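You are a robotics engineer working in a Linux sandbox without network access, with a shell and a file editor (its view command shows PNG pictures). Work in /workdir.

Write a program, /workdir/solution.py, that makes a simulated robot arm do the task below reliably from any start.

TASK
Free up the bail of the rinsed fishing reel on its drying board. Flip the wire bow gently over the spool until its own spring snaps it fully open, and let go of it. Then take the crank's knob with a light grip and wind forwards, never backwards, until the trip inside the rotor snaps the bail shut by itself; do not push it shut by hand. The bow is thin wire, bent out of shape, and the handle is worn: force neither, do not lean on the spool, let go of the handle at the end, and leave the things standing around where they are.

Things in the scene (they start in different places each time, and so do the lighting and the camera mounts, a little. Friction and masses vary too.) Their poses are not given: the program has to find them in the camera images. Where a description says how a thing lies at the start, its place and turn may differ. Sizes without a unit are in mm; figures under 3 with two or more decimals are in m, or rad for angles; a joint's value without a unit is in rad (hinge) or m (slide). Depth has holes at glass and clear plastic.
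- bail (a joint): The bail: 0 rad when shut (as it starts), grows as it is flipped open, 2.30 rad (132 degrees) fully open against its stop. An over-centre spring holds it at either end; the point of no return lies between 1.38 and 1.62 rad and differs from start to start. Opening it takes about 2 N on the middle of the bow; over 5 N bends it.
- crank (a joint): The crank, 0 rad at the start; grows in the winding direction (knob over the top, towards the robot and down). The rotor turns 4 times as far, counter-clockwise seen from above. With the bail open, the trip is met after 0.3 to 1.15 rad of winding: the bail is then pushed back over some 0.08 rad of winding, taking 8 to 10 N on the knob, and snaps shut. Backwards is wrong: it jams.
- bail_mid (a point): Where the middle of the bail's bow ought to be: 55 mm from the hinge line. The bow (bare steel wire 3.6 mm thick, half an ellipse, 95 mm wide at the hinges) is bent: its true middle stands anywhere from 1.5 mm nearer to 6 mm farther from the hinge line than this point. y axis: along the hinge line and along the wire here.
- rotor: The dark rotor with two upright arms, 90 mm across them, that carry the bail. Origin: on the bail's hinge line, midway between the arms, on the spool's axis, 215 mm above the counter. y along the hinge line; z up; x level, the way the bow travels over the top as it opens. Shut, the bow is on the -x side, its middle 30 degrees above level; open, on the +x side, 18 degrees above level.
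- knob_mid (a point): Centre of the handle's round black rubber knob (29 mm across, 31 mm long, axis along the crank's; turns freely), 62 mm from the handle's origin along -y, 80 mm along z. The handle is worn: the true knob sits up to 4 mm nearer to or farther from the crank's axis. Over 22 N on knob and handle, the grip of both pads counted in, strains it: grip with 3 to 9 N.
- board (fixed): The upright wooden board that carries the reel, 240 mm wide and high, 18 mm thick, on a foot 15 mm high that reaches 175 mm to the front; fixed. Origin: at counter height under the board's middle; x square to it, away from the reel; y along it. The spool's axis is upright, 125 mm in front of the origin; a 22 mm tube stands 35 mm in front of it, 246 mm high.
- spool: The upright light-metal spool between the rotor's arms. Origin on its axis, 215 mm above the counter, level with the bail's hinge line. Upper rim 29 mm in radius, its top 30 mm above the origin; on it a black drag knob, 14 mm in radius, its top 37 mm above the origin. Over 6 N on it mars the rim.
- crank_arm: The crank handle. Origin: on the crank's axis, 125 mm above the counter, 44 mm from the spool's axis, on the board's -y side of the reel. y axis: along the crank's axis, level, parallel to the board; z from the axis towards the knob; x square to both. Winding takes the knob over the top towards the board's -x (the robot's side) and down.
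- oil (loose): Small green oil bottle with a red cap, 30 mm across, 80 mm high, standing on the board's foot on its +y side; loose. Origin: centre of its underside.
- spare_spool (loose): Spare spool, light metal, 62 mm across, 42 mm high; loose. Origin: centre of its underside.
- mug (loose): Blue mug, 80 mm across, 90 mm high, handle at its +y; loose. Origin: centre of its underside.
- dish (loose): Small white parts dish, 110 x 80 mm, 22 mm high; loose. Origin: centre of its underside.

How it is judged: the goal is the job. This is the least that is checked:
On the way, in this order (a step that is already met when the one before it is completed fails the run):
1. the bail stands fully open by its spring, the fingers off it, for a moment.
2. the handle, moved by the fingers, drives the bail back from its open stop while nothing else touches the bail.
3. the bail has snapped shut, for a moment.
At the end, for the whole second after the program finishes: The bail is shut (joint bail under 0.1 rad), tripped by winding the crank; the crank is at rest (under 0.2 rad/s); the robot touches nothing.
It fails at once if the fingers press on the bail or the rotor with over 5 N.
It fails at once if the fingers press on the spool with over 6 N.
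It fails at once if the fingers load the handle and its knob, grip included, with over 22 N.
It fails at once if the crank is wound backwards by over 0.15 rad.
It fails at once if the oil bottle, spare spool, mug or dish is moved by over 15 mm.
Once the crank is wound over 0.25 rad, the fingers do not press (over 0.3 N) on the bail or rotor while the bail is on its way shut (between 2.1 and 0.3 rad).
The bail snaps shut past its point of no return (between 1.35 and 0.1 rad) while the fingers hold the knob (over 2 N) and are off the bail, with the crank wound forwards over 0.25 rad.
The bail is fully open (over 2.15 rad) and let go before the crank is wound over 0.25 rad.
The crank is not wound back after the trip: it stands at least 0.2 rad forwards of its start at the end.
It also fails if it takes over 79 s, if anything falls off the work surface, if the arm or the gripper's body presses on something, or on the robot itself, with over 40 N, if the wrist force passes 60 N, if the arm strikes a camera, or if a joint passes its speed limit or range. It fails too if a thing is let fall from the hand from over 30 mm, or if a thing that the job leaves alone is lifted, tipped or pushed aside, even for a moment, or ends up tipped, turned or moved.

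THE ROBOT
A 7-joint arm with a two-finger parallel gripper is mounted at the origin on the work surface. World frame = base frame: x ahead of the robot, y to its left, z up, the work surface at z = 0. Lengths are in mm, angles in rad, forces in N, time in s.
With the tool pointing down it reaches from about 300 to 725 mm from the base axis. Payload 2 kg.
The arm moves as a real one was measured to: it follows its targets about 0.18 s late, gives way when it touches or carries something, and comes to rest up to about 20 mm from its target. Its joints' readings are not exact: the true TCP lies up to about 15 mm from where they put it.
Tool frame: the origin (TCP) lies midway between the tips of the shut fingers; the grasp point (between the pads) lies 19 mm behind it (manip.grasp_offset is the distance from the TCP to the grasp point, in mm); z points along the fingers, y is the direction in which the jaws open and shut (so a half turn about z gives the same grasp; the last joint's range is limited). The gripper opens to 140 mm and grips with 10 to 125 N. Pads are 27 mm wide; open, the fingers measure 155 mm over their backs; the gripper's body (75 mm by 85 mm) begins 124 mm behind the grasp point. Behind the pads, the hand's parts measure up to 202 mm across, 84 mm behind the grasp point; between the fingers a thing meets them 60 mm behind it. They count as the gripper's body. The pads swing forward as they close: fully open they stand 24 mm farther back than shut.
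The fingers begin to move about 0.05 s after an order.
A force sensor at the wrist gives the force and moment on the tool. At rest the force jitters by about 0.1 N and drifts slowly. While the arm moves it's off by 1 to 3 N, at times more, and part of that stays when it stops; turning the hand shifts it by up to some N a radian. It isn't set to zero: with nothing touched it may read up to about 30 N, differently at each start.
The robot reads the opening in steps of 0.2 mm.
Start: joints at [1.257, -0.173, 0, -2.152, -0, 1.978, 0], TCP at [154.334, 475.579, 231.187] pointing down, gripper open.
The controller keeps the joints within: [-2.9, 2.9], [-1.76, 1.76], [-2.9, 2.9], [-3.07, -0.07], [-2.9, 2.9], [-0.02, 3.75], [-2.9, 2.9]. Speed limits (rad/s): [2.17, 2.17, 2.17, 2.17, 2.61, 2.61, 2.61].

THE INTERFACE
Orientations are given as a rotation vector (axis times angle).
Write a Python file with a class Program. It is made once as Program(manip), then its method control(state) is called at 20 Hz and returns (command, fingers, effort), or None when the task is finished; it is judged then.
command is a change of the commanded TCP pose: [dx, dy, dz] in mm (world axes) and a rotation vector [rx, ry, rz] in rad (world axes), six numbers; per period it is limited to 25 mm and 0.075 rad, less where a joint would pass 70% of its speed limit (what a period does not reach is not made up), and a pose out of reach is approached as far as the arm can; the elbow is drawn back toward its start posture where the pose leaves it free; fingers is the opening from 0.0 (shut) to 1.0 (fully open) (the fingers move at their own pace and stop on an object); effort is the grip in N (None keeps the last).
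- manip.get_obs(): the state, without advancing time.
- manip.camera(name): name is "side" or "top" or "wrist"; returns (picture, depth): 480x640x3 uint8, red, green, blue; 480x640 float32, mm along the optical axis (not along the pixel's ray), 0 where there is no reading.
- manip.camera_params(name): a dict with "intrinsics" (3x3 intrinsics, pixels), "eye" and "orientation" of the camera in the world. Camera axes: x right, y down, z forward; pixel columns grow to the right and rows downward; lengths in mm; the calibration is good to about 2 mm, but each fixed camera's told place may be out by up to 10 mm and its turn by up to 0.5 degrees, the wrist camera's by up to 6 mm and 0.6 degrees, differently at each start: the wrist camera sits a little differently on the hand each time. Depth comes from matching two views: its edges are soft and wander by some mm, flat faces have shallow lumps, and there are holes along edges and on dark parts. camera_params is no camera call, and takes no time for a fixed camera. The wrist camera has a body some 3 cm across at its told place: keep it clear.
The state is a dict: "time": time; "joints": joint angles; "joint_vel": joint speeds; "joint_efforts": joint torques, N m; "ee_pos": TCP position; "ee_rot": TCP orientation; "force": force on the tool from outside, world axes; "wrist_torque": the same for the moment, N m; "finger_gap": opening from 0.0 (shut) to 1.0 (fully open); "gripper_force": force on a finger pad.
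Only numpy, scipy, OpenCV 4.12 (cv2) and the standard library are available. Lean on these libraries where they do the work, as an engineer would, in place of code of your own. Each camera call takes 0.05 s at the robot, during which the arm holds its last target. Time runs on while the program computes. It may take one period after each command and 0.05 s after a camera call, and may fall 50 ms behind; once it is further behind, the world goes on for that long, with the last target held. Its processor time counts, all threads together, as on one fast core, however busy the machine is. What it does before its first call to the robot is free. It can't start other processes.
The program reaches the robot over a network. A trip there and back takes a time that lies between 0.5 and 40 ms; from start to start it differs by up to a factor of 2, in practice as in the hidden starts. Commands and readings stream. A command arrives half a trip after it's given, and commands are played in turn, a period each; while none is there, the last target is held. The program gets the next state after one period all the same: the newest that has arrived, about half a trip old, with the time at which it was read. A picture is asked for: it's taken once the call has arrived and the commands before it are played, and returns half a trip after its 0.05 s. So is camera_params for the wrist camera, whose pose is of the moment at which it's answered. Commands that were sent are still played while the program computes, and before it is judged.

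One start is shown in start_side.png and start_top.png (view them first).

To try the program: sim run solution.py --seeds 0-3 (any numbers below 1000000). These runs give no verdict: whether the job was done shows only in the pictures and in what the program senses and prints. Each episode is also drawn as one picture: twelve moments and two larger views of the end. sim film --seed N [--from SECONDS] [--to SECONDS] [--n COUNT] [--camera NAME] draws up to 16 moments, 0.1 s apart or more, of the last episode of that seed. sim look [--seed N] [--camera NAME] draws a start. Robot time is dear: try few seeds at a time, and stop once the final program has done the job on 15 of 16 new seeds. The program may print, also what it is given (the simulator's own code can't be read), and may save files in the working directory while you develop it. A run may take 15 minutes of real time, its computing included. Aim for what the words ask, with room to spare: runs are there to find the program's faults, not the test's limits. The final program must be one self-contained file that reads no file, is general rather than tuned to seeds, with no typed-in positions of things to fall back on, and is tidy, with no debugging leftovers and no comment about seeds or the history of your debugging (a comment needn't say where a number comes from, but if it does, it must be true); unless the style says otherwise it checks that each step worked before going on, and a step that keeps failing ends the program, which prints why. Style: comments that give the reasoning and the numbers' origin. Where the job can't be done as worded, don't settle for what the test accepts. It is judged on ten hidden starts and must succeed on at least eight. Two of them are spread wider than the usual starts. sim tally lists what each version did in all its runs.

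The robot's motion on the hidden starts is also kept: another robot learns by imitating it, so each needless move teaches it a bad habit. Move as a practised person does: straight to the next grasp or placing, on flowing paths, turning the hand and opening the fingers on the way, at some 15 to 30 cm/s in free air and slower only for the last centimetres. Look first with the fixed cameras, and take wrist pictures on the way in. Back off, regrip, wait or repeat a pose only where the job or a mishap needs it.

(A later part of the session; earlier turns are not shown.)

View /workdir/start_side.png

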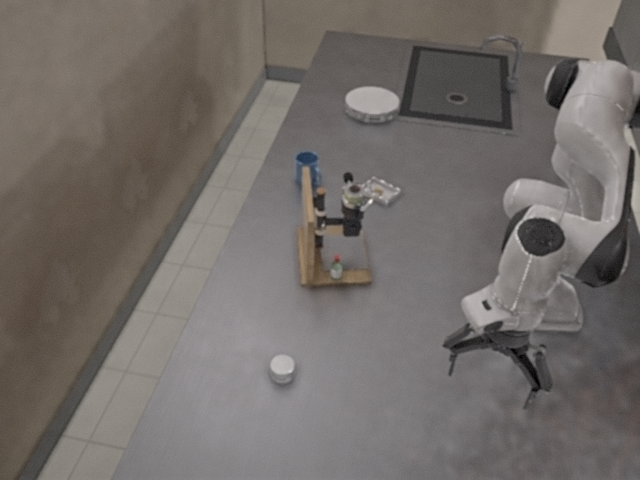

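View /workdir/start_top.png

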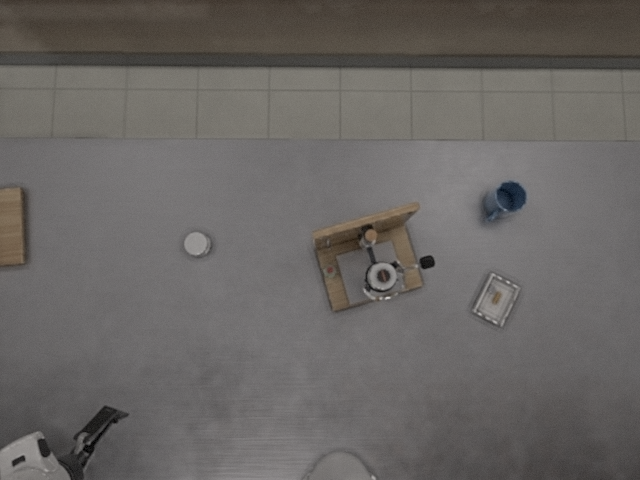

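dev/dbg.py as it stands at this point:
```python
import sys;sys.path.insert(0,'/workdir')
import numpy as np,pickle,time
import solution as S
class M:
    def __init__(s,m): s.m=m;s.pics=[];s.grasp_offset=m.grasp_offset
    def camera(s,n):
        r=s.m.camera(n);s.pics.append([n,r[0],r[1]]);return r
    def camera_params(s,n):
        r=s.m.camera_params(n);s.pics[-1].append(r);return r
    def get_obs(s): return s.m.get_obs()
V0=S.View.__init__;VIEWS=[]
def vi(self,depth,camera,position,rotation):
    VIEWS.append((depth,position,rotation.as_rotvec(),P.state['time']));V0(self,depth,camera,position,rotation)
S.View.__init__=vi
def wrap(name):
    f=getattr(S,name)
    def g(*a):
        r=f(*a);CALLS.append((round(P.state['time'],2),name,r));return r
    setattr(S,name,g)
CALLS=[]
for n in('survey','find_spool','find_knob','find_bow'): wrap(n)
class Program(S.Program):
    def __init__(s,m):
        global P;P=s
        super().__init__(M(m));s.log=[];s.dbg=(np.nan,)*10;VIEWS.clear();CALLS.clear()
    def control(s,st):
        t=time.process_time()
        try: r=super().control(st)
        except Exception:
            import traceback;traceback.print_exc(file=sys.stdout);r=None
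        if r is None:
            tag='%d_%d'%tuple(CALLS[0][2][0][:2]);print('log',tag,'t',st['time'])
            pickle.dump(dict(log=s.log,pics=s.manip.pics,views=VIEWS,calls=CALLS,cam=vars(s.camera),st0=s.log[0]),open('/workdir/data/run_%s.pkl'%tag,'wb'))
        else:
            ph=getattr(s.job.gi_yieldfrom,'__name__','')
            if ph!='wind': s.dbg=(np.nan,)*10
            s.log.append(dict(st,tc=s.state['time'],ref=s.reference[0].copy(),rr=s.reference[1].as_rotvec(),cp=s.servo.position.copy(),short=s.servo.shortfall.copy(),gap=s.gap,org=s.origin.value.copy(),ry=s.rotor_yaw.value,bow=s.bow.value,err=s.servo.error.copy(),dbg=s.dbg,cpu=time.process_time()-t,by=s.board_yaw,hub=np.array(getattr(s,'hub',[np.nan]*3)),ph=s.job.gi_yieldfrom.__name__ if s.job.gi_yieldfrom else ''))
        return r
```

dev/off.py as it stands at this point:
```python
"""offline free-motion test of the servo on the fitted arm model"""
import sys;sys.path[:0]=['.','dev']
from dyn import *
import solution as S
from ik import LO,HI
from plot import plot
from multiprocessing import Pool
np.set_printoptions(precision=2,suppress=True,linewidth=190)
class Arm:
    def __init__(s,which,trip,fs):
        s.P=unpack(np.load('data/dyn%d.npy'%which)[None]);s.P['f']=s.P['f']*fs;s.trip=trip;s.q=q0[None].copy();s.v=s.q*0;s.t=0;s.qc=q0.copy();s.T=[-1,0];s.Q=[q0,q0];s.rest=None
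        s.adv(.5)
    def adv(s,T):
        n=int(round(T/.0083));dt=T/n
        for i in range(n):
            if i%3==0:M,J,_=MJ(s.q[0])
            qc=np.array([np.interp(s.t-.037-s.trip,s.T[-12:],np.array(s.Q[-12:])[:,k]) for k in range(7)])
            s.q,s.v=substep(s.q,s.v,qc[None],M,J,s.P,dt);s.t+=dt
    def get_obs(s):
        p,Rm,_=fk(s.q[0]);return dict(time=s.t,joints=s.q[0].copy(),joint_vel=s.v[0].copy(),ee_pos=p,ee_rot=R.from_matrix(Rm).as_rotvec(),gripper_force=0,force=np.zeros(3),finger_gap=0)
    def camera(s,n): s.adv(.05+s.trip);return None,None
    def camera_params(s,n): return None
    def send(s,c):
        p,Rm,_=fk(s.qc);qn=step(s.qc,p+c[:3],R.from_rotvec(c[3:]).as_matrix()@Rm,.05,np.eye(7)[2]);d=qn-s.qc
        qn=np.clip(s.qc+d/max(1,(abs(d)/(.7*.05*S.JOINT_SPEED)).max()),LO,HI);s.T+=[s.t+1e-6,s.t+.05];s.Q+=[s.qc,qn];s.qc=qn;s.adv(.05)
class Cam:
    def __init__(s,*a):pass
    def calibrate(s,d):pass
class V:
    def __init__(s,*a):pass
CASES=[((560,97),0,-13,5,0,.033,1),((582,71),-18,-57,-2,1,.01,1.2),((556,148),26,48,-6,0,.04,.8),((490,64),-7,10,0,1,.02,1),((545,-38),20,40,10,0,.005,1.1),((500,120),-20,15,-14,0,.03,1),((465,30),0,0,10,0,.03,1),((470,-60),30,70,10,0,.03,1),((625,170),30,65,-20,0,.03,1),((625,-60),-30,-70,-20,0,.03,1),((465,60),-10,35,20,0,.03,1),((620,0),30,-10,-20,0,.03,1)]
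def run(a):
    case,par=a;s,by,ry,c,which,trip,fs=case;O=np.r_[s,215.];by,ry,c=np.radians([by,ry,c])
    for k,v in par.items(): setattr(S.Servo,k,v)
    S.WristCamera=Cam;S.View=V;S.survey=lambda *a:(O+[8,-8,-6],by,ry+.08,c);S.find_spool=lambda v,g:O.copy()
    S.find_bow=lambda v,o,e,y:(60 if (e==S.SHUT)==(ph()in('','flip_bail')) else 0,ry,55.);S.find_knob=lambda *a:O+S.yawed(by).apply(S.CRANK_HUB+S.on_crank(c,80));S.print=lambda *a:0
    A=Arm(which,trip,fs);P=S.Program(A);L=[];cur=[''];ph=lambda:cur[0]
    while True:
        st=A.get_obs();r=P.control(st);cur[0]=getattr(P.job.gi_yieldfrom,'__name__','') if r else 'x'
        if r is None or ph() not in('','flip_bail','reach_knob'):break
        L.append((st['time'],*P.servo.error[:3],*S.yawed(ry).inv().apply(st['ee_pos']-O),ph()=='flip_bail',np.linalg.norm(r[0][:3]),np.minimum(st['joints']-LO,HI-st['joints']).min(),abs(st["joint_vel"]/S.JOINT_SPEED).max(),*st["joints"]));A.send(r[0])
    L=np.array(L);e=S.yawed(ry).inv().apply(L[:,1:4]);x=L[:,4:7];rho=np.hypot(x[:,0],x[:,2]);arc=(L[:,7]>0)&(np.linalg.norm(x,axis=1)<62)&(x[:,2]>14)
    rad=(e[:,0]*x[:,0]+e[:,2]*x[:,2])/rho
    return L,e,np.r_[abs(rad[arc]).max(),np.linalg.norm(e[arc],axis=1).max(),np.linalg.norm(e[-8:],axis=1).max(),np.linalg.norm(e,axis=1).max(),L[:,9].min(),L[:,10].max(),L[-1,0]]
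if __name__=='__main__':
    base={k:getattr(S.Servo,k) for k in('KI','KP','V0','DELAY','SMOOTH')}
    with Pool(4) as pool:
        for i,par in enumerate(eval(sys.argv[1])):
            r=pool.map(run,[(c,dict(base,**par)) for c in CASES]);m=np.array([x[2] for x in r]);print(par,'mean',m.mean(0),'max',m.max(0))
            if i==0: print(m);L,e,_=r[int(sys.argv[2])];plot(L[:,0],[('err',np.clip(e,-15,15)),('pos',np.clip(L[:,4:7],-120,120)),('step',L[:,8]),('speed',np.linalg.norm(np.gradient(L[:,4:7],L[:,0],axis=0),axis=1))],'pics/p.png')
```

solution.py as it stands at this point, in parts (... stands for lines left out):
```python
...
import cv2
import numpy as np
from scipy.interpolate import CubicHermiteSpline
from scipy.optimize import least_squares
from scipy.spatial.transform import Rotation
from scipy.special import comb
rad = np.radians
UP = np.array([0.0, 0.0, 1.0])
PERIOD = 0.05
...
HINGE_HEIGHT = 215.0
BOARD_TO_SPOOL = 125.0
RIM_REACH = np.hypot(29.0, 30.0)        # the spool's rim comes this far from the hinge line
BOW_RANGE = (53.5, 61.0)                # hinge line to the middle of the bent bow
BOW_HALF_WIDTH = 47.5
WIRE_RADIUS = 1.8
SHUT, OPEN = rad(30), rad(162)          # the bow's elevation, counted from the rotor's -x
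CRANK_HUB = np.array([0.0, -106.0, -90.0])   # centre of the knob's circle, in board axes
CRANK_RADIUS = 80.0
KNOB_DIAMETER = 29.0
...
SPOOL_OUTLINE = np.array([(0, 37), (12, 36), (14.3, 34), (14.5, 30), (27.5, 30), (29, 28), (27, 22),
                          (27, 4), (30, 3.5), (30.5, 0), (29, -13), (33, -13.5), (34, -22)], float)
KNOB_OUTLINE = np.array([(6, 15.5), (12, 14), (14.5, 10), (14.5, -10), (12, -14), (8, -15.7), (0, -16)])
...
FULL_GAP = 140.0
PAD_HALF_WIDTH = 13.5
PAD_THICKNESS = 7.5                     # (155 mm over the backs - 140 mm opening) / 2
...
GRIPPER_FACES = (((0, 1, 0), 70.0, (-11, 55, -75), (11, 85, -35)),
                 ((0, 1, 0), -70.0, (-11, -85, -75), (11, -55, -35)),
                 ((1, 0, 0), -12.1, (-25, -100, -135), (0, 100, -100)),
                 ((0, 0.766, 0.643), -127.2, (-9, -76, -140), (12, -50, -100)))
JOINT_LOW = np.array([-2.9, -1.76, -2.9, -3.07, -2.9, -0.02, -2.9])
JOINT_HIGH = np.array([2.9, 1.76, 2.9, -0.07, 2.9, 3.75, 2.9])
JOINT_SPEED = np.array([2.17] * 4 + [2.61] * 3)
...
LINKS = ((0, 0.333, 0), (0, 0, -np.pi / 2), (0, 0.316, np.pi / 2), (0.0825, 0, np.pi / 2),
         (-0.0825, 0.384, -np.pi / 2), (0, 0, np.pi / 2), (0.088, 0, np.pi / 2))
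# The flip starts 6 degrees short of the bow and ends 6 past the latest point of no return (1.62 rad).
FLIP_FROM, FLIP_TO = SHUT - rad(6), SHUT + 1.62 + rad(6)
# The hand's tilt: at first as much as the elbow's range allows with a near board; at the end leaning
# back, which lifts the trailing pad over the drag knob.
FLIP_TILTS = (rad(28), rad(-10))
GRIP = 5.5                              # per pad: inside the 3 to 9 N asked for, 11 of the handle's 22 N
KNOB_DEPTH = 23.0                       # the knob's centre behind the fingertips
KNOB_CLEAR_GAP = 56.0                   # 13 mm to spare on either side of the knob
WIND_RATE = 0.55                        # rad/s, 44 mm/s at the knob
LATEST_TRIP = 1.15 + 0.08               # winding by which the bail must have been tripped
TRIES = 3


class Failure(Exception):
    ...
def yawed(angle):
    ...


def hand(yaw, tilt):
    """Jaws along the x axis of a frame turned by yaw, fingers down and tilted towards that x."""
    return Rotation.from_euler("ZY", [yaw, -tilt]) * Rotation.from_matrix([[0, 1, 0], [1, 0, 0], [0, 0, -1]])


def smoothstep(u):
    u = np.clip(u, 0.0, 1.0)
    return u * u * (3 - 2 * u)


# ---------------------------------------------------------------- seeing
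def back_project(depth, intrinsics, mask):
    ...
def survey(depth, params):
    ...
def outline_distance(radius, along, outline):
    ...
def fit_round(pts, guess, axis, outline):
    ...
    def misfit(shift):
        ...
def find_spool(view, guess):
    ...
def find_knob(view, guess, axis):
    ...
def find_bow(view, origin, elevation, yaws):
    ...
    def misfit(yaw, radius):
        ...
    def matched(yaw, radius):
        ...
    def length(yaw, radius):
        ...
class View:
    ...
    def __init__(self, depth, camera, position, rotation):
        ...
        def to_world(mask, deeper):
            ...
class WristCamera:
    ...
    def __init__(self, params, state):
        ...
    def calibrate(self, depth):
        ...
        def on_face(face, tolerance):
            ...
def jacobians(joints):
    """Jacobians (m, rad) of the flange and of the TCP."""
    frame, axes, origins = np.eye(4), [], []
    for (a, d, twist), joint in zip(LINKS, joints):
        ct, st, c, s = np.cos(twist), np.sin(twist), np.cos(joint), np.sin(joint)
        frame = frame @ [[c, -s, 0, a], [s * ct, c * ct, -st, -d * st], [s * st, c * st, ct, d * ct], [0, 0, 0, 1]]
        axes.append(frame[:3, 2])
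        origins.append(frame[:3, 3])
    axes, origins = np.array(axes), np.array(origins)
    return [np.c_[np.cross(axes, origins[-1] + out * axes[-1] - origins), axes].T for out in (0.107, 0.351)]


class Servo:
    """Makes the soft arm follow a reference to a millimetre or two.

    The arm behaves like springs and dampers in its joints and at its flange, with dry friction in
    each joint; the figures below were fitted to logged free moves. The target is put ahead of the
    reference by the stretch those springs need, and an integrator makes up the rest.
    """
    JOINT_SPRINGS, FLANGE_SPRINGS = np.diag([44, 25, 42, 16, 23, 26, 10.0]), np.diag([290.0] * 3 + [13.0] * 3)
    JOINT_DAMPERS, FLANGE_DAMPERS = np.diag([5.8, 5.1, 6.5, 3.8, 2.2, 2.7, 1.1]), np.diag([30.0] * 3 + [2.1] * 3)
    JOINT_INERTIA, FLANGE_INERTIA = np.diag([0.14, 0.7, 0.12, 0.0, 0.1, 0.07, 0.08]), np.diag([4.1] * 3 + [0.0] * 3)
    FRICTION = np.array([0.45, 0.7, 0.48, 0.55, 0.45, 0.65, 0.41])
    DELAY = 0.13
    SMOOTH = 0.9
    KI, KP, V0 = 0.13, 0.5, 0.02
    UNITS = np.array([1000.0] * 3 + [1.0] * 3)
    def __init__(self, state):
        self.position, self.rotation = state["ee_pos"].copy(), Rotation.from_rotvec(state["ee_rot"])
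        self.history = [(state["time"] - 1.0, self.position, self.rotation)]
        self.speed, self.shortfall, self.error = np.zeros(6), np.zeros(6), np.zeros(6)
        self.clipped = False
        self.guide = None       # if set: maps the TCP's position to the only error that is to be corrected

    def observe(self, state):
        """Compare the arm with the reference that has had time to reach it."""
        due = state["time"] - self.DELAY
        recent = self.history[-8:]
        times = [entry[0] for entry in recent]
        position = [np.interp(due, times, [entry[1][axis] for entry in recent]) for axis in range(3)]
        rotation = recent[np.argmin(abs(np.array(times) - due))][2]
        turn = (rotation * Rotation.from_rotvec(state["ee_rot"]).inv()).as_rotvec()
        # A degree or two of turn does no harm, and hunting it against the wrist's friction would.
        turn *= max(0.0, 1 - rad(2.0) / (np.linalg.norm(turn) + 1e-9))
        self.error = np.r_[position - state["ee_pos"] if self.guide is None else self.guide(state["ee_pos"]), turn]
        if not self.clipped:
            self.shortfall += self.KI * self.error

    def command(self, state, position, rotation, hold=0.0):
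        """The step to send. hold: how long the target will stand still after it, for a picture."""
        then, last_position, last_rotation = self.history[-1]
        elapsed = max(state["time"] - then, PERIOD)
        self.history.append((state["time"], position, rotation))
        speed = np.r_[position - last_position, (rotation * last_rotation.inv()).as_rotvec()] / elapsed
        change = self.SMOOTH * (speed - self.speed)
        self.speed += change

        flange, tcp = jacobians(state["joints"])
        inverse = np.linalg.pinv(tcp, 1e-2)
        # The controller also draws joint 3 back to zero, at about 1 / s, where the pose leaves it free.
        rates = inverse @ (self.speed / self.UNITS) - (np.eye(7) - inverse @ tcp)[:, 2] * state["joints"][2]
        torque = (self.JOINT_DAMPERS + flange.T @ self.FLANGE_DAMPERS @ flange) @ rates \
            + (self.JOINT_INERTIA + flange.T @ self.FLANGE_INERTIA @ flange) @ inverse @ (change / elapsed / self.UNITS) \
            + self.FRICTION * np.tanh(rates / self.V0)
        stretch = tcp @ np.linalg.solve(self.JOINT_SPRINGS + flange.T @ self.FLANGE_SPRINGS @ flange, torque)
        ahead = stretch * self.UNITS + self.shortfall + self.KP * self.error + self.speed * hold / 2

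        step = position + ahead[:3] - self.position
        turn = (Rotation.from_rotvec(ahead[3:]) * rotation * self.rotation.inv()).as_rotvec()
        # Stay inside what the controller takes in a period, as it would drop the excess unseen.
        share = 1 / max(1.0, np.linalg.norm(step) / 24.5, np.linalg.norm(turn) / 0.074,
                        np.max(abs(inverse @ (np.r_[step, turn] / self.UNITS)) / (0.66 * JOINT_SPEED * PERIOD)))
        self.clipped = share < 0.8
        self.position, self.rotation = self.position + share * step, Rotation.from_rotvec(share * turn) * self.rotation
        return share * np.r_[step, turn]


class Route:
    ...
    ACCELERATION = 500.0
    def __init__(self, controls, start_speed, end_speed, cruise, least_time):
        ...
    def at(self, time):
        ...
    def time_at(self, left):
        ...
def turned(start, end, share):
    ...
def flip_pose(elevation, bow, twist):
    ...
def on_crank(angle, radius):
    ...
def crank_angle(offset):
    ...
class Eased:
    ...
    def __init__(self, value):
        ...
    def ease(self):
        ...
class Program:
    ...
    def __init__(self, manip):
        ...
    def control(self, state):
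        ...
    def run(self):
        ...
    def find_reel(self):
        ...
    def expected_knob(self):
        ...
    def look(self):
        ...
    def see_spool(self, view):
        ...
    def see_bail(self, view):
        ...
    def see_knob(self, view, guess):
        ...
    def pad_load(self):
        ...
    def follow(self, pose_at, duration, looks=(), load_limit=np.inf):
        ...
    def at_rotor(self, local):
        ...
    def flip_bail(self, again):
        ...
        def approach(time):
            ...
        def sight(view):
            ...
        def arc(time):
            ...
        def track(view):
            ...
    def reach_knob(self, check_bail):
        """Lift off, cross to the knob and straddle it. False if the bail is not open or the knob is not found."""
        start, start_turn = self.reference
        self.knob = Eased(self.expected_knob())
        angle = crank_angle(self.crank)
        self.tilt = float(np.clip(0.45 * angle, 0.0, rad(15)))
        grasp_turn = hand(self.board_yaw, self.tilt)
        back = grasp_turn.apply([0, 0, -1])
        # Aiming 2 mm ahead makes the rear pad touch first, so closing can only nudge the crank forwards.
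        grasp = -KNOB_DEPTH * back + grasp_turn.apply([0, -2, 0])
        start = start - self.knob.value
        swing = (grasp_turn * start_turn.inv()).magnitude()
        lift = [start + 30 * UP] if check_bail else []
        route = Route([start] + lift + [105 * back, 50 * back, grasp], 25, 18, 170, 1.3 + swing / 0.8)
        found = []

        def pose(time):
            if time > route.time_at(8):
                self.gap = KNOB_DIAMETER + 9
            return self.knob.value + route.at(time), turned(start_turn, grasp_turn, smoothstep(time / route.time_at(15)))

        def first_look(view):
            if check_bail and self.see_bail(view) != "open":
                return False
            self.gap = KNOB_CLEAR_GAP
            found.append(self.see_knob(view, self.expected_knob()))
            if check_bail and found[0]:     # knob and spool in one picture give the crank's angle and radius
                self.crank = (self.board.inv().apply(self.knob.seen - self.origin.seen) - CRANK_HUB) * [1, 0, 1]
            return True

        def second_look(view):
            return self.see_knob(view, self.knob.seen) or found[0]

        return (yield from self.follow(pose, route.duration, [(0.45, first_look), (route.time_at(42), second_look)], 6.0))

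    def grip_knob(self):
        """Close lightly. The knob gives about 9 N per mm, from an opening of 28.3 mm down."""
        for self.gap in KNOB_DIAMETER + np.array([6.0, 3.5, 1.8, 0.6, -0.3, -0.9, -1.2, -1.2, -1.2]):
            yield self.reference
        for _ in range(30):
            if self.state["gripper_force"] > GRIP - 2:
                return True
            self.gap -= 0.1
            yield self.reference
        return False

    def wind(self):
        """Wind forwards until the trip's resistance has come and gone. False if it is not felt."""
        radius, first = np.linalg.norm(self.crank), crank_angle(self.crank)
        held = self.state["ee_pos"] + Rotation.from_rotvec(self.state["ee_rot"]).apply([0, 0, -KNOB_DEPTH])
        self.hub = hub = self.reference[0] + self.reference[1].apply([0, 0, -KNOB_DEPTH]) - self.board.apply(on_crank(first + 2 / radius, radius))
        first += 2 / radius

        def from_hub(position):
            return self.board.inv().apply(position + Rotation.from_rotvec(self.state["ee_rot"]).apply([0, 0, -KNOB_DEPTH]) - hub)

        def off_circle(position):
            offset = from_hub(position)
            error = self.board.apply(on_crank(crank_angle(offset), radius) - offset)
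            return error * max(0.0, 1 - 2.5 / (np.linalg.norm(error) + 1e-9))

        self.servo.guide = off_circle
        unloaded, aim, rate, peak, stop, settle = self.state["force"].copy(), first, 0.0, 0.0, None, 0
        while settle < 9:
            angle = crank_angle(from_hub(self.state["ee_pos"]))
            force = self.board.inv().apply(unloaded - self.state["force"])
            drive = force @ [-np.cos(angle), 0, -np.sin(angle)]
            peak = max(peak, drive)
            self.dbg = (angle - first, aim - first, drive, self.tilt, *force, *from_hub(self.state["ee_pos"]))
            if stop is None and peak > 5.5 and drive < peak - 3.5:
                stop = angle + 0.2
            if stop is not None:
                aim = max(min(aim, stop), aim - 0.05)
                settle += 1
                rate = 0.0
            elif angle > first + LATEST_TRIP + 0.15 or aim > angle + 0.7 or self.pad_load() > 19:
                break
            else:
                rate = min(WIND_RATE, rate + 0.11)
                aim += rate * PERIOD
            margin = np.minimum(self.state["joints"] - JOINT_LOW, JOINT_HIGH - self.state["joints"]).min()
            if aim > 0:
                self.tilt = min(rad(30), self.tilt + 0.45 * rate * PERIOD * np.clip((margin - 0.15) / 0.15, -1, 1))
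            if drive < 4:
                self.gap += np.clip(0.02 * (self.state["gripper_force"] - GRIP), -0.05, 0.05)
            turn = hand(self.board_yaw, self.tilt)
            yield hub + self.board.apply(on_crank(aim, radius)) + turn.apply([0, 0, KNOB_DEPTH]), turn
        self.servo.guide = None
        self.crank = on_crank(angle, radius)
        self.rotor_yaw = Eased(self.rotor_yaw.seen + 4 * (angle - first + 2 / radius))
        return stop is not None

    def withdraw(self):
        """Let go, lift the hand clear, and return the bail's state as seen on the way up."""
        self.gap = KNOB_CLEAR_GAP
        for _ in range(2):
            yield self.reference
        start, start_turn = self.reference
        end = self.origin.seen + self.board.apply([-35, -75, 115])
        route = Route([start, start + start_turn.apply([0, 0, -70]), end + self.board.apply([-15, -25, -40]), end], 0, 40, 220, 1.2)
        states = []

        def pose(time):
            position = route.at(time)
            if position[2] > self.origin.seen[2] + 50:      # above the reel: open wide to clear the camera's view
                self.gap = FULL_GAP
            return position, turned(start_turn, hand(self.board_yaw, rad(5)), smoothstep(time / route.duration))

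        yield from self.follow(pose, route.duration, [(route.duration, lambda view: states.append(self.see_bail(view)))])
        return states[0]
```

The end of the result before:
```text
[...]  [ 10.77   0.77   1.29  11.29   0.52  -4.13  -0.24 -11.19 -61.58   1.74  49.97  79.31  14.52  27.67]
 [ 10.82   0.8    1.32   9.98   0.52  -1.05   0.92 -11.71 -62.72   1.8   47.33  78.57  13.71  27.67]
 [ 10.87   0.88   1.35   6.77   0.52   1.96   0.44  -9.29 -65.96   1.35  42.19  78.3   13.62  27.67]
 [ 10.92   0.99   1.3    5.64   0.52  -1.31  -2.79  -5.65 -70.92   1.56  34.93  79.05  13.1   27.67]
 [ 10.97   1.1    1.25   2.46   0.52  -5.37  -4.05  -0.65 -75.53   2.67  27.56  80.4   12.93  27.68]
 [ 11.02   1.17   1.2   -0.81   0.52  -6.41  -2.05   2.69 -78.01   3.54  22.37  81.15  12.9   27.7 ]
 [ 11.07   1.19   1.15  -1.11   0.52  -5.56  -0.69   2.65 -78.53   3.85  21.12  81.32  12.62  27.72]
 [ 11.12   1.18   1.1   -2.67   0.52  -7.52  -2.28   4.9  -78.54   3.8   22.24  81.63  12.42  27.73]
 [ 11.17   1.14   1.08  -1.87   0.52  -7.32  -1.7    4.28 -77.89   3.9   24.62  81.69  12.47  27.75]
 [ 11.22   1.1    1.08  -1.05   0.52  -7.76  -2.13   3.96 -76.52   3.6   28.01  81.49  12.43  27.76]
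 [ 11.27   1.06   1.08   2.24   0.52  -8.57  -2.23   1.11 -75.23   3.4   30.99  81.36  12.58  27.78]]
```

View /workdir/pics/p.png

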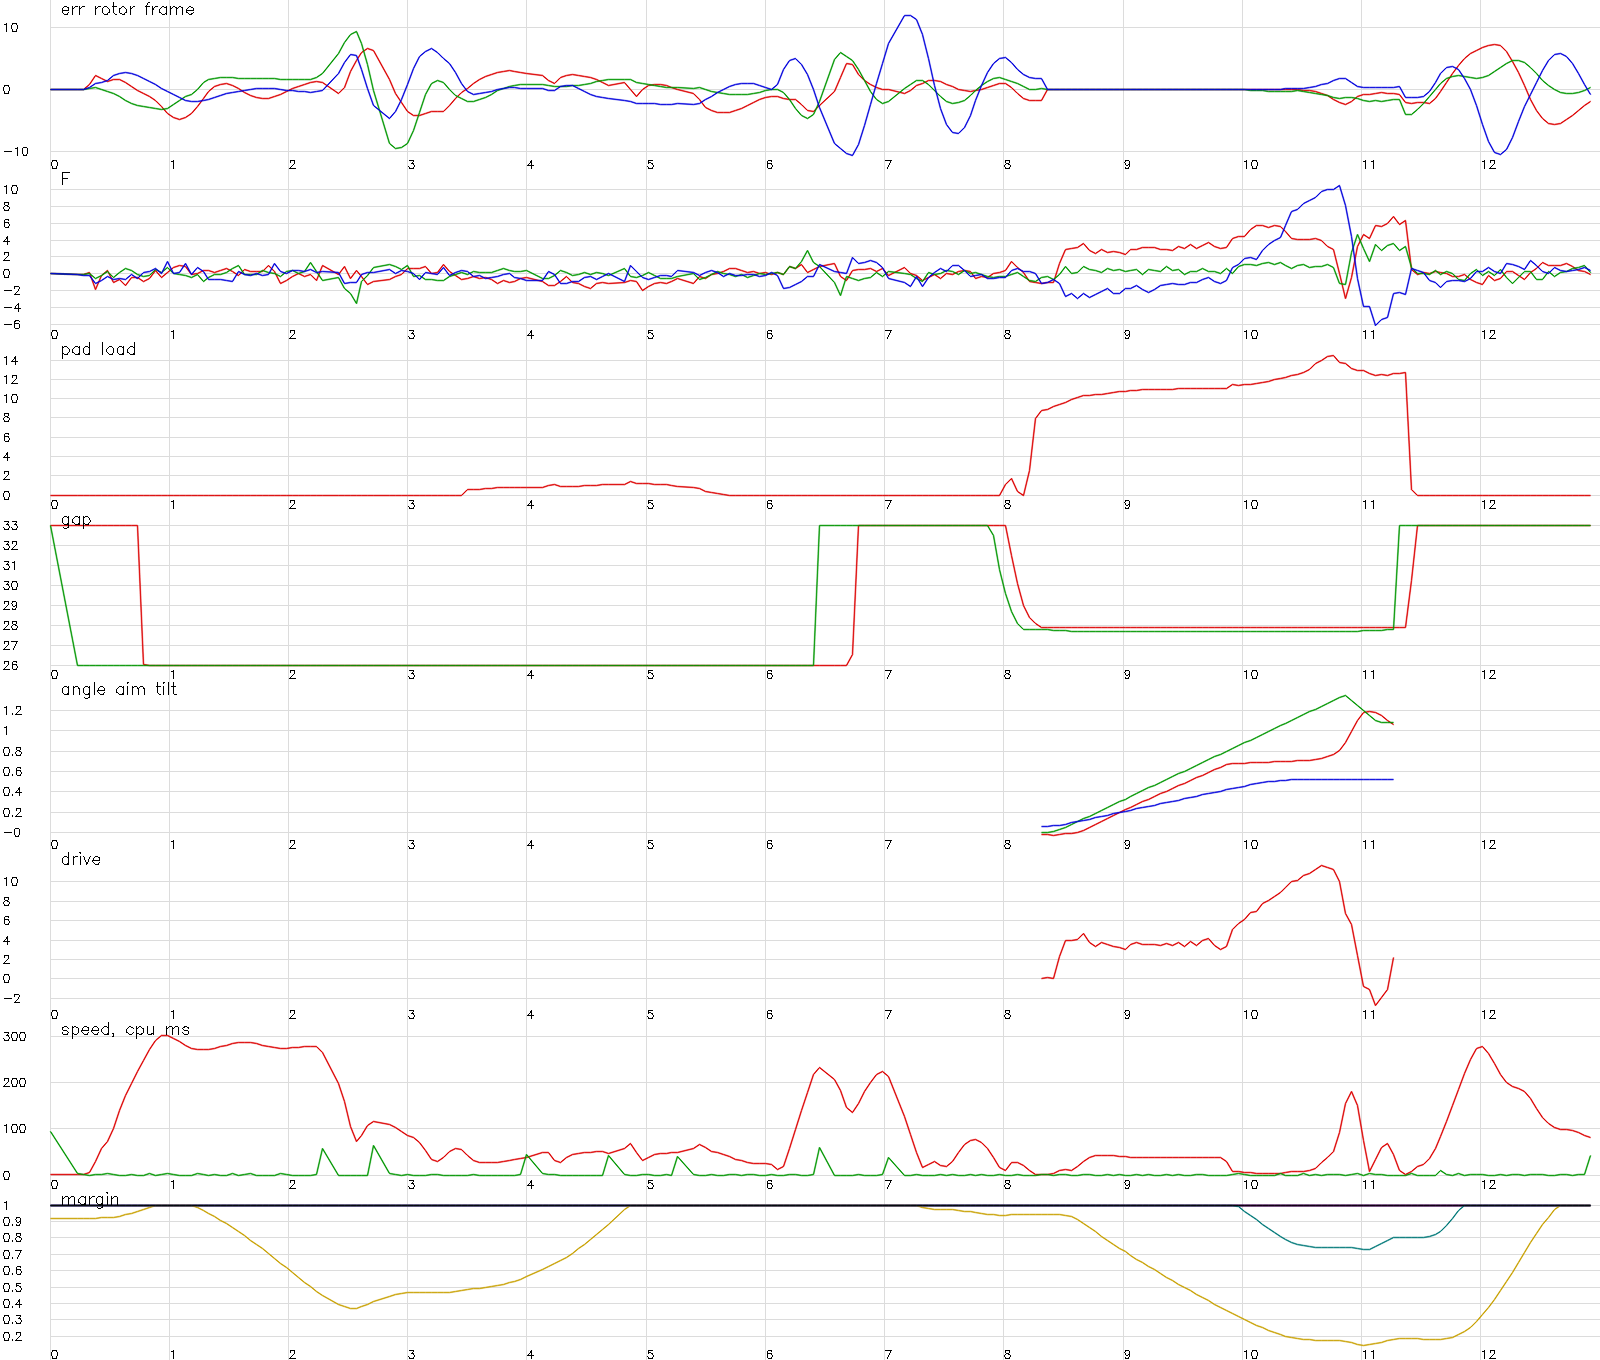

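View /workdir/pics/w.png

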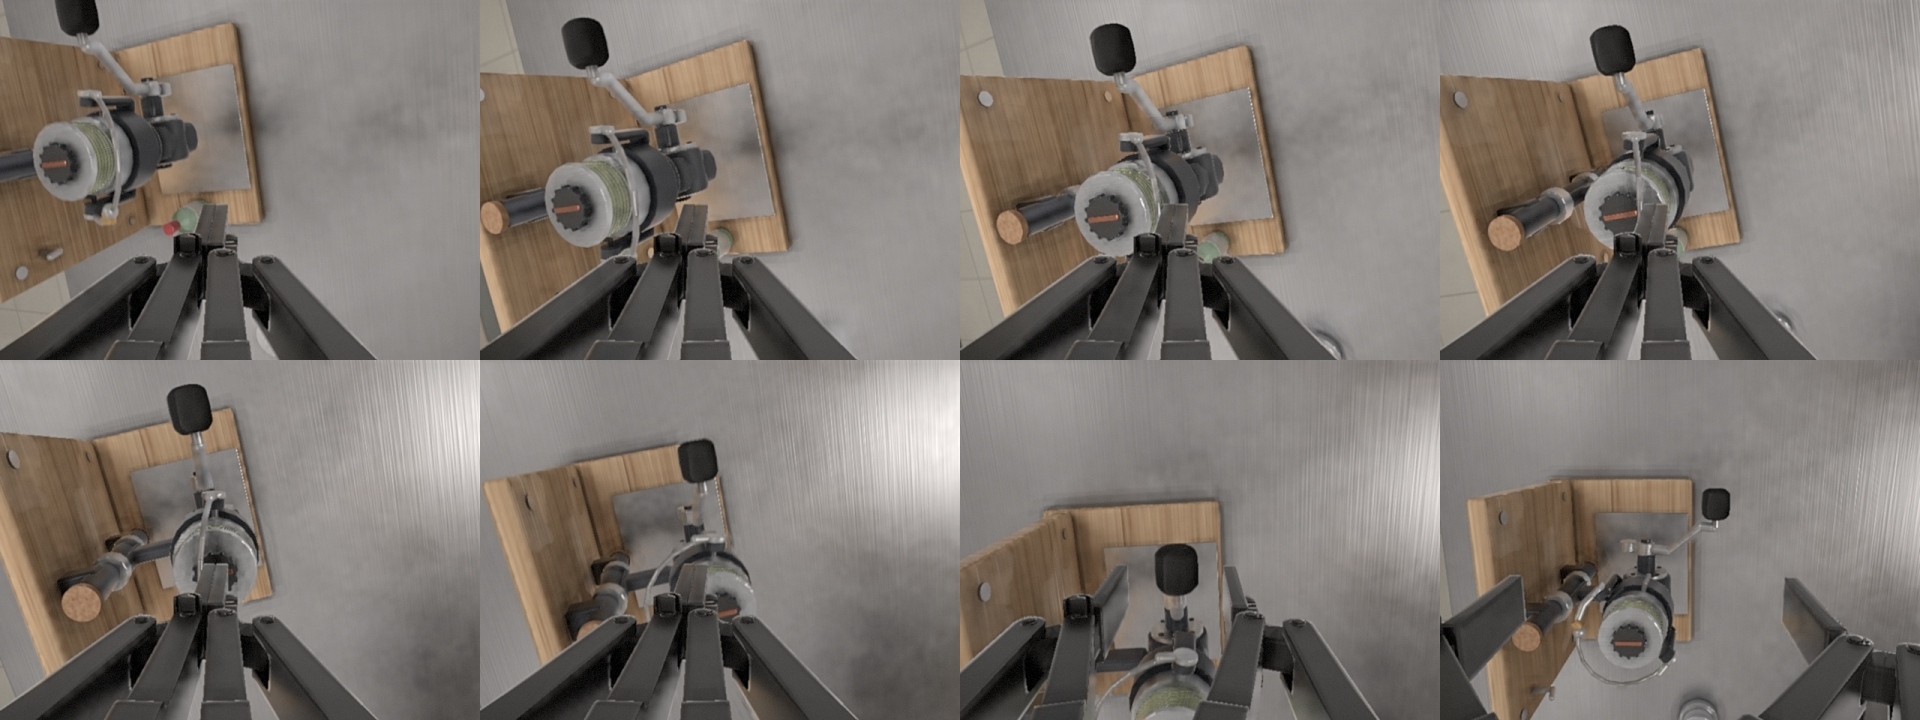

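```bash
cd /workdir; python3 - <<'E'
s=open('solution.py').read()
s=s.replace('''        self.error = np.r_[position - state["ee_pos"] if self.guide is None else self.guide(state["ee_pos"]), turn]
''','''        error = np.r_[position - state["ee_pos"] if self.guide is None else self.guide(state), turn]
        self.error_rate = (error - self.error) / max(state["time"] - self.observed, PERIOD)
        self.error, self.observed = error, state["time"]
''').replace('''        self.clipped = False
''','''        self.error_rate, self.observed = np.zeros(6), state["time"]
        self.clipped = False
        self.push = np.zeros(3)     # a force that the TCP is to exert
''').replace("self.KP * self.error +","self.KP * self.error + self.KD * self.error_rate +").replace("    SMOOTH = 0.9","    KD = 0.08\n    SMOOTH = 0.9")
s=s.replace("+ self.FRICTION * np.tanh(rates / self.V0)","+ self.FRICTION * np.tanh(rates / self.V0) + self.push @ tcp[:3]")
a=s.index('    def grip_knob');b=s.index('    def withdraw')
s=s[:a]+'''    def grip_knob(self):
        """Close lightly: the pads meet the knob at a commanded 28.3 mm, and then it gives about 9 N per mm."""
        self.unloaded = self.state["force"].copy()
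        for self.gap in KNOB_DIAMETER + np.array([6.0, 3.5, 1.8, 0.6, -0.3, -0.9, -1.3, -1.3]):
            yield self.reference
        for _ in range(30):
            if self.state["gripper_force"] > GRIP / 2:
                return True
            yield self.reference
            self.gap -= 0.05
        return False

    def wind(self):
        """Wind forwards until the trip's resistance has come and gone. False if it is not felt."""
        def held(position, rotation):
            return position + rotation.apply([0, 0, -KNOB_DEPTH])

        radius, before = np.linalg.norm(self.crank), crank_angle(self.crank)
        aim = before + KNOB_BIAS / radius
        hub = held(*self.reference) - self.board.apply(on_crank(aim, radius))

        def from_hub(state):
            return self.board.inv().apply(held(state["ee_pos"], Rotation.from_rotvec(state["ee_rot"])) - hub)

        def off_circle(state):
            # The circle is known to 2 or 3 mm; correcting less than that would only strain the handle.
            offset = from_hub(state)
            return beyond(self.board.apply(on_crank(crank_angle(offset), radius) - offset), 2.5)

        self.servo.guide = off_circle
        rate = push = peak = 0.0
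        tripped_at = None
        while tripped_at is None or self.state["time"] < tripped_at + 0.4:      # hold on while the bail snaps
            angle = crank_angle(from_hub(self.state))
            forwards = self.board.apply([-np.cos(angle), 0, -np.sin(angle)])
            drive = (self.unloaded - self.state["force"]) @ forwards
            peak = max(peak, drive)
            # Free winding takes about 2 N and the trip 8 to 10, which then fall away at once.
            if tripped_at is None and peak > 6.0 and drive < peak - 3.0:
                tripped_at = self.state["time"]
            if tripped_at is not None:
                # Drop the push, and let the aim coast after the springing arm so that it never pulls back.
                push, rate = 0.0, max(0.0, rate - 0.15)
                aim += rate * PERIOD + np.clip(angle - aim, 0.0, 0.04)
            elif angle > before + LATEST_TRIP + 0.15 or push > 18 or self.pad_load() > 19:
                break
            else:
                # Against the trip, an aim far round the circle would pull at the hub: it stays 0.16 rad
                # ahead at most, and the rest of the force is asked for along the knob's path.
                rate = min(WIND_RATE, rate + 0.11)
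                lead = max(aim - angle, 0.16)
                blocked = max(0.0, aim + rate * PERIOD - angle - lead)
                aim += rate * PERIOD - blocked
                push += 28 * blocked
                # Tilting after the crank lets the rear pad push the knob, as far as the joints have room.
                margin = np.minimum(self.state["joints"] - JOINT_LOW, JOINT_HIGH - self.state["joints"]).min()
                room = np.clip((margin - 0.2) / 0.15, -1.0, 1.0 if aim > 0 else 0.0)
                self.tilt = min(rad(30), self.tilt + 0.45 * (rate * PERIOD - blocked) * room)
                if drive < 4:
                    self.gap += np.clip(0.02 * (self.state["gripper_force"] - GRIP), -0.05, 0.05)
            self.dbg = (angle - before, aim - before, drive, self.tilt, *self.board.inv().apply(self.unloaded - self.state["force"]), *from_hub(self.state), push)
            self.servo.push = push * forwards
            turn = hand(self.board_yaw, self.tilt)
            yield hub + self.board.apply(on_crank(aim, radius)) + turn.apply([0, 0, KNOB_DEPTH]), turn
        self.servo.guide, self.servo.push = None, np.zeros(3)
        self.crank = on_crank(angle, radius)
        self.rotor_yaw = Eased(self.rotor_yaw.seen + 4 * (angle - before))
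        return tripped_at is not None

'''+s[b:]
s=s.replace('''        turn *= max(0.0, 1 - rad(2.0) / (np.linalg.norm(turn) + 1e-9))
''','''        turn = beyond(turn, rad(2.0))
''').replace('''def smoothstep''','''def beyond(vector, slack):
    """What is left of a vector after taking the slack off its length."""
    return vector * max(0.0, 1 - slack / (np.linalg.norm(vector) + 1e-9))


def smoothstep''')
s=s.replace("[0, -2, 0]","[0, -KNOB_BIAS, 0]").replace("# Aiming 2 mm ahead makes the rear pad touch first, so closing can only nudge the crank forwards.\n        ","").replace("KNOB_CLEAR_GAP = ","KNOB_BIAS = 3.0                         # aimed ahead by this, the rear pad touches first and nudges only forwards\nKNOB_CLEAR_GAP = ")
s=s.replace("Route([start] + lift + [105 * back, 50 * back, grasp], 25, 18, 170, 1.3 + swing / 0.8)","Route([start] + lift + [100 * back, 45 * back, grasp], 20, 18, 160, 1.5 + swing / 0.9)").replace("start + 30 * UP","start + 28 * UP")
open('solution.py','w').write(s)
s=open('dev/dbg.py').read().replace("*10","*11").replace("cp=s.servo.position.copy()","cp=s.servo.position.copy(),cr=s.servo.rotation.as_rotvec()");open('dev/dbg.py','w').write(s)
s=open('dev/off.py').read()
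s=s.replace("if i%3==0:M,J,_=MJ(s.q[0])","""if i%3==0:M,J,Jt=MJ(s.q[0])
            ext=0
            if s.P_ is not None and s.P_.gap<30 and s.P_.gap>20:
                p,Rm,Jt=fk(s.q[0]);g=p-23*Rm[:,2];B=s.B;o=B.inv().apply(g-s.hub)
                if s.off is None: s.off=o-S.on_crank(S.crank_angle(o),80);s.th=S.crank_angle(o)
                tg=np.array([-np.cos(s.th),0,-np.sin(s.th)]);d=o-s.off-S.on_crank(s.th,80);ft=6*d@tg
                lim=s.trip_f if s.at<s.th<s.at+.08 else 2.2
                if ft>lim: s.th+=min((ft-lim)/6/80,.02 if s.th<s.at+.08 else 1)
                if ft<-2.2: s.th+=(ft+2.2)/6/80
                F=-B.apply(6*(o-s.off-S.on_crank(s.th,80)));s.F=F;ext=np.r_[F,np.cross(-.023*Rm[:,2],F)]@Jt
            else: s.F=np.zeros(3)""").replace("s.P,dt);s.t","s.P,dt,ext);s.t").replace("s.rest=None","s.P_=None;s.off=None;s.F=np.zeros(3);s.th=np.nan")
s=s.replace("gripper_force=0,force=np.zeros(3)","gripper_force=5.5*(s.off is not None and s.P_.gap<30),force=s.F+np.random.randn(3)*.3")
s=s.replace("L=[];","L=[];A.P_=P;A.B=S.yawed(by);A.hub=O+A.B.apply(S.CRANK_HUB);A.at=c+(.3,.7,1.15)[CASES.index(case)%3];A.trip_f=10.5;W=[];")
s=s.replace("if r is None or ph() not in('','flip_bail','reach_knob'):break","""if r is None: break
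        if ph() not in('','flip_bail','reach_knob'):
            W.append((st['time'],A.th-c,np.linalg.norm(A.F),np.minimum(st['joints']-LO,HI-st['joints']).min(),P.tilt,np.linalg.norm(P.servo.push),abs(st['joint_vel']/S.JOINT_SPEED).max(),*(A.B.inv().apply(P.servo.error[:3]) if ph()=='grip_knob' else [np.nan]*3)));A.send(r[0]);continue""")
s=s.replace("(ph()in('','flip_bail'))","(ph()!='reach_knob')")
s=s.replace("    return L,e,np.r_[","    W=np.array(W);th=W[np.isfinite(W[:,1]),1];run.W=W\n    return L,e,np.r_[").replace("L[-1,0]]","L[-1,0],np.nanmax(abs(W[2:,7])),(np.maximum.accumulate(th)-th).max(),th[-1]-A.at+c,W[:,2].max(),W[:,3].min(),W[:,4].max(),W[:,6].max(),W[-1,0]],W").replace("L,e,_=r","L,e,_,W=r").replace("'DELAY','SMOOTH'","'DELAY','SMOOTH','KD'")
s+=";plot(W[:,0],[('th',W[:,1]),('F,push',W[:,[2,5]])],'pics/q.png')\n";s=s.replace("'pics/p.png')\n;","'pics/p.png');")
open('dev/off.py','w').write(s)
E
export OMP_NUM_THREADS=1 OPENBLAS_NUM_THREADS=1; echo "rad arc end all margin vel T | gripx back over F margin tilt vel T"; python3 dev/off.py "[{},{'KD':0},{'KD':.14},{'KD':.14,'KP':.8},{'KD':.08,'KP':.2},{'KI':.08},{'DELAY':.16},{'DELAY':.1},{'KD':.2,'KP':1,'KI':.16}]" 0
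```

```text
rad arc end all margin vel T | gripx back over F margin tilt vel T
{} mean [ 1.13  2.02  1.72  8.14  0.41  0.39  8.82  0.52  0.    0.37 10.56  0.29  0.32  0.39 13.58] max [ 1.72  3.04  2.89 10.89  0.92  0.6   9.27  1.42  0.01  0.61 14.86  0.86  0.52  0.51 14.47]
[[ 1.15  1.88  1.81  9.02  0.39  0.36  8.35  0.49  0.01  0.61 14.86  0.46  0.27  0.38 12.7 ]
 [ 1.19  3.04  1.88  7.13  0.9   0.25  8.79  0.89  0.    0.    7.8   0.39  0.36  0.44 12.84]
 [ 1.72  1.9   1.97  9.94  0.52  0.47  8.61  0.59  0.    0.    8.46  0.21  0.52  0.51 13.61]
 [ 1.08  2.09  1.24  7.62  0.17  0.35  8.43  0.18  0.    0.61 12.83  0.28  0.24  0.35 12.68]
 [ 0.87  2.04  2.35  7.07  0.54  0.38  9.    0.31  0.    0.54 11.24  0.12  0.41  0.37 14.04]
 [ 1.11  1.73  0.92  8.9   0.2   0.34  8.62  0.06  0.    0.51 12.27  0.12  0.34  0.42 14.47]
 [ 0.88  2.21  1.31  8.68  0.11  0.38  8.47  0.41  0.    0.55 12.21  0.18  0.29  0.38 12.77]
 [ 0.72  1.8   1.09  7.02  0.3   0.44  9.22  0.59  0.    0.54 10.63  0.11  0.25  0.26 14.32]
 [ 0.86  1.56  2.89 10.89  0.19  0.6   8.77  1.42  0.    0.    6.89  0.5   0.4   0.46 13.62]
 [ 1.55  2.22  1.69  7.22  0.92  0.26  9.27  0.69  0.    0.61 10.76  0.86  0.1   0.32 13.57]
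 [ 1.1   1.87  0.69  7.19  0.22  0.41  9.17  0.17  0.    0.49 11.9   0.11  0.28  0.37 14.27]
 [ 1.31  1.85  2.78  6.98  0.47  0.4   9.17  0.47  0.    0.    6.86  0.2   0.36  0.38 14.07]]
{'KD': 0} mean [ 1.45  2.43  2.92  9.    0.41  0.39  8.82  0.6   0.    0.4  11.36  0.28  0.33  0.38 13.68] max [ 2.57  3.28  5.06 12.49  0.92  0.61  9.27  1.    0.01  0.61 16.46  0.89  0.52  0.51 14.52]
{'KD': 0.14} mean [ 2.91  5.1   2.61  8.2   0.41  0.39  8.82  0.72  0.    0.37 11.19  0.28  0.32  0.39 13.59] max [ 5.96  7.97  5.68 10.1   0.92  0.6   9.27  1.26  0.    0.61 16.92  0.86  0.52  0.53 14.72]
{'KD': 0.14, 'KP': 0.8} mean [ 8.29  9.75  5.84 11.81  0.41  0.43  8.82  1.28  0.    0.28 11.22  0.28  0.33  0.41 13.46] max [23.12 25.82 11.01 25.82  0.92  0.61  9.27  4.92  0.02  0.64 16.36  0.88  0.52  0.56 14.77]
{'KD': 0.08, 'KP': 0.2} mean [ 1.22  2.41  2.08  8.31  0.41  0.39  8.82  0.53  0.    0.32 10.63  0.3   0.31  0.38 13.49] max [ 1.49  3.67  3.43 11.66  0.92  0.61  9.27  1.67  0.    0.62 16.92  0.86  0.52  0.5  14.56]
{'KI': 0.08} mean [ 1.3   2.05  1.63  8.53  0.41  0.39  8.82  0.7   0.    0.28  9.7   0.3   0.32  0.39 13.41] max [ 1.75  2.52  2.87 10.26  0.92  0.6   9.27  1.66  0.01  0.63 13.26  0.87  0.52  0.51 14.52]
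{'DELAY': 0.16} mean [ 1.32  2.37  2.52  9.4   0.41  0.39  8.82  0.47  0.    0.29 10.37  0.3   0.31  0.37 13.41] max [ 1.99  3.24  3.58 11.54  0.92  0.6   9.27  1.2   0.    0.61 16.64  0.87  0.52  0.49 14.56]
{'DELAY': 0.1} mean [ 1.45  2.11  1.78 12.73  0.41  0.39  8.82  0.59  0.    0.46 12.35  0.25  0.33  0.4  13.78] max [ 1.86  2.9   2.65 18.65  0.92  0.61  9.27  1.69  0.01  0.61 16.79  0.86  0.52  0.52 14.72]
{'KD': 0.2, 'KP': 1, 'KI': 0.16} mean [19.94 33.94 23.05 40.74  0.39  0.53  8.82  9.77  0.07  0.26 34.83  0.27  0.34  0.48 13.64] max [28.89 49.47 34.14 65.07  0.92  0.68  9.27 23.68  0.33  0.62 60.15  0.89  0.52  0.6  15.17]
```

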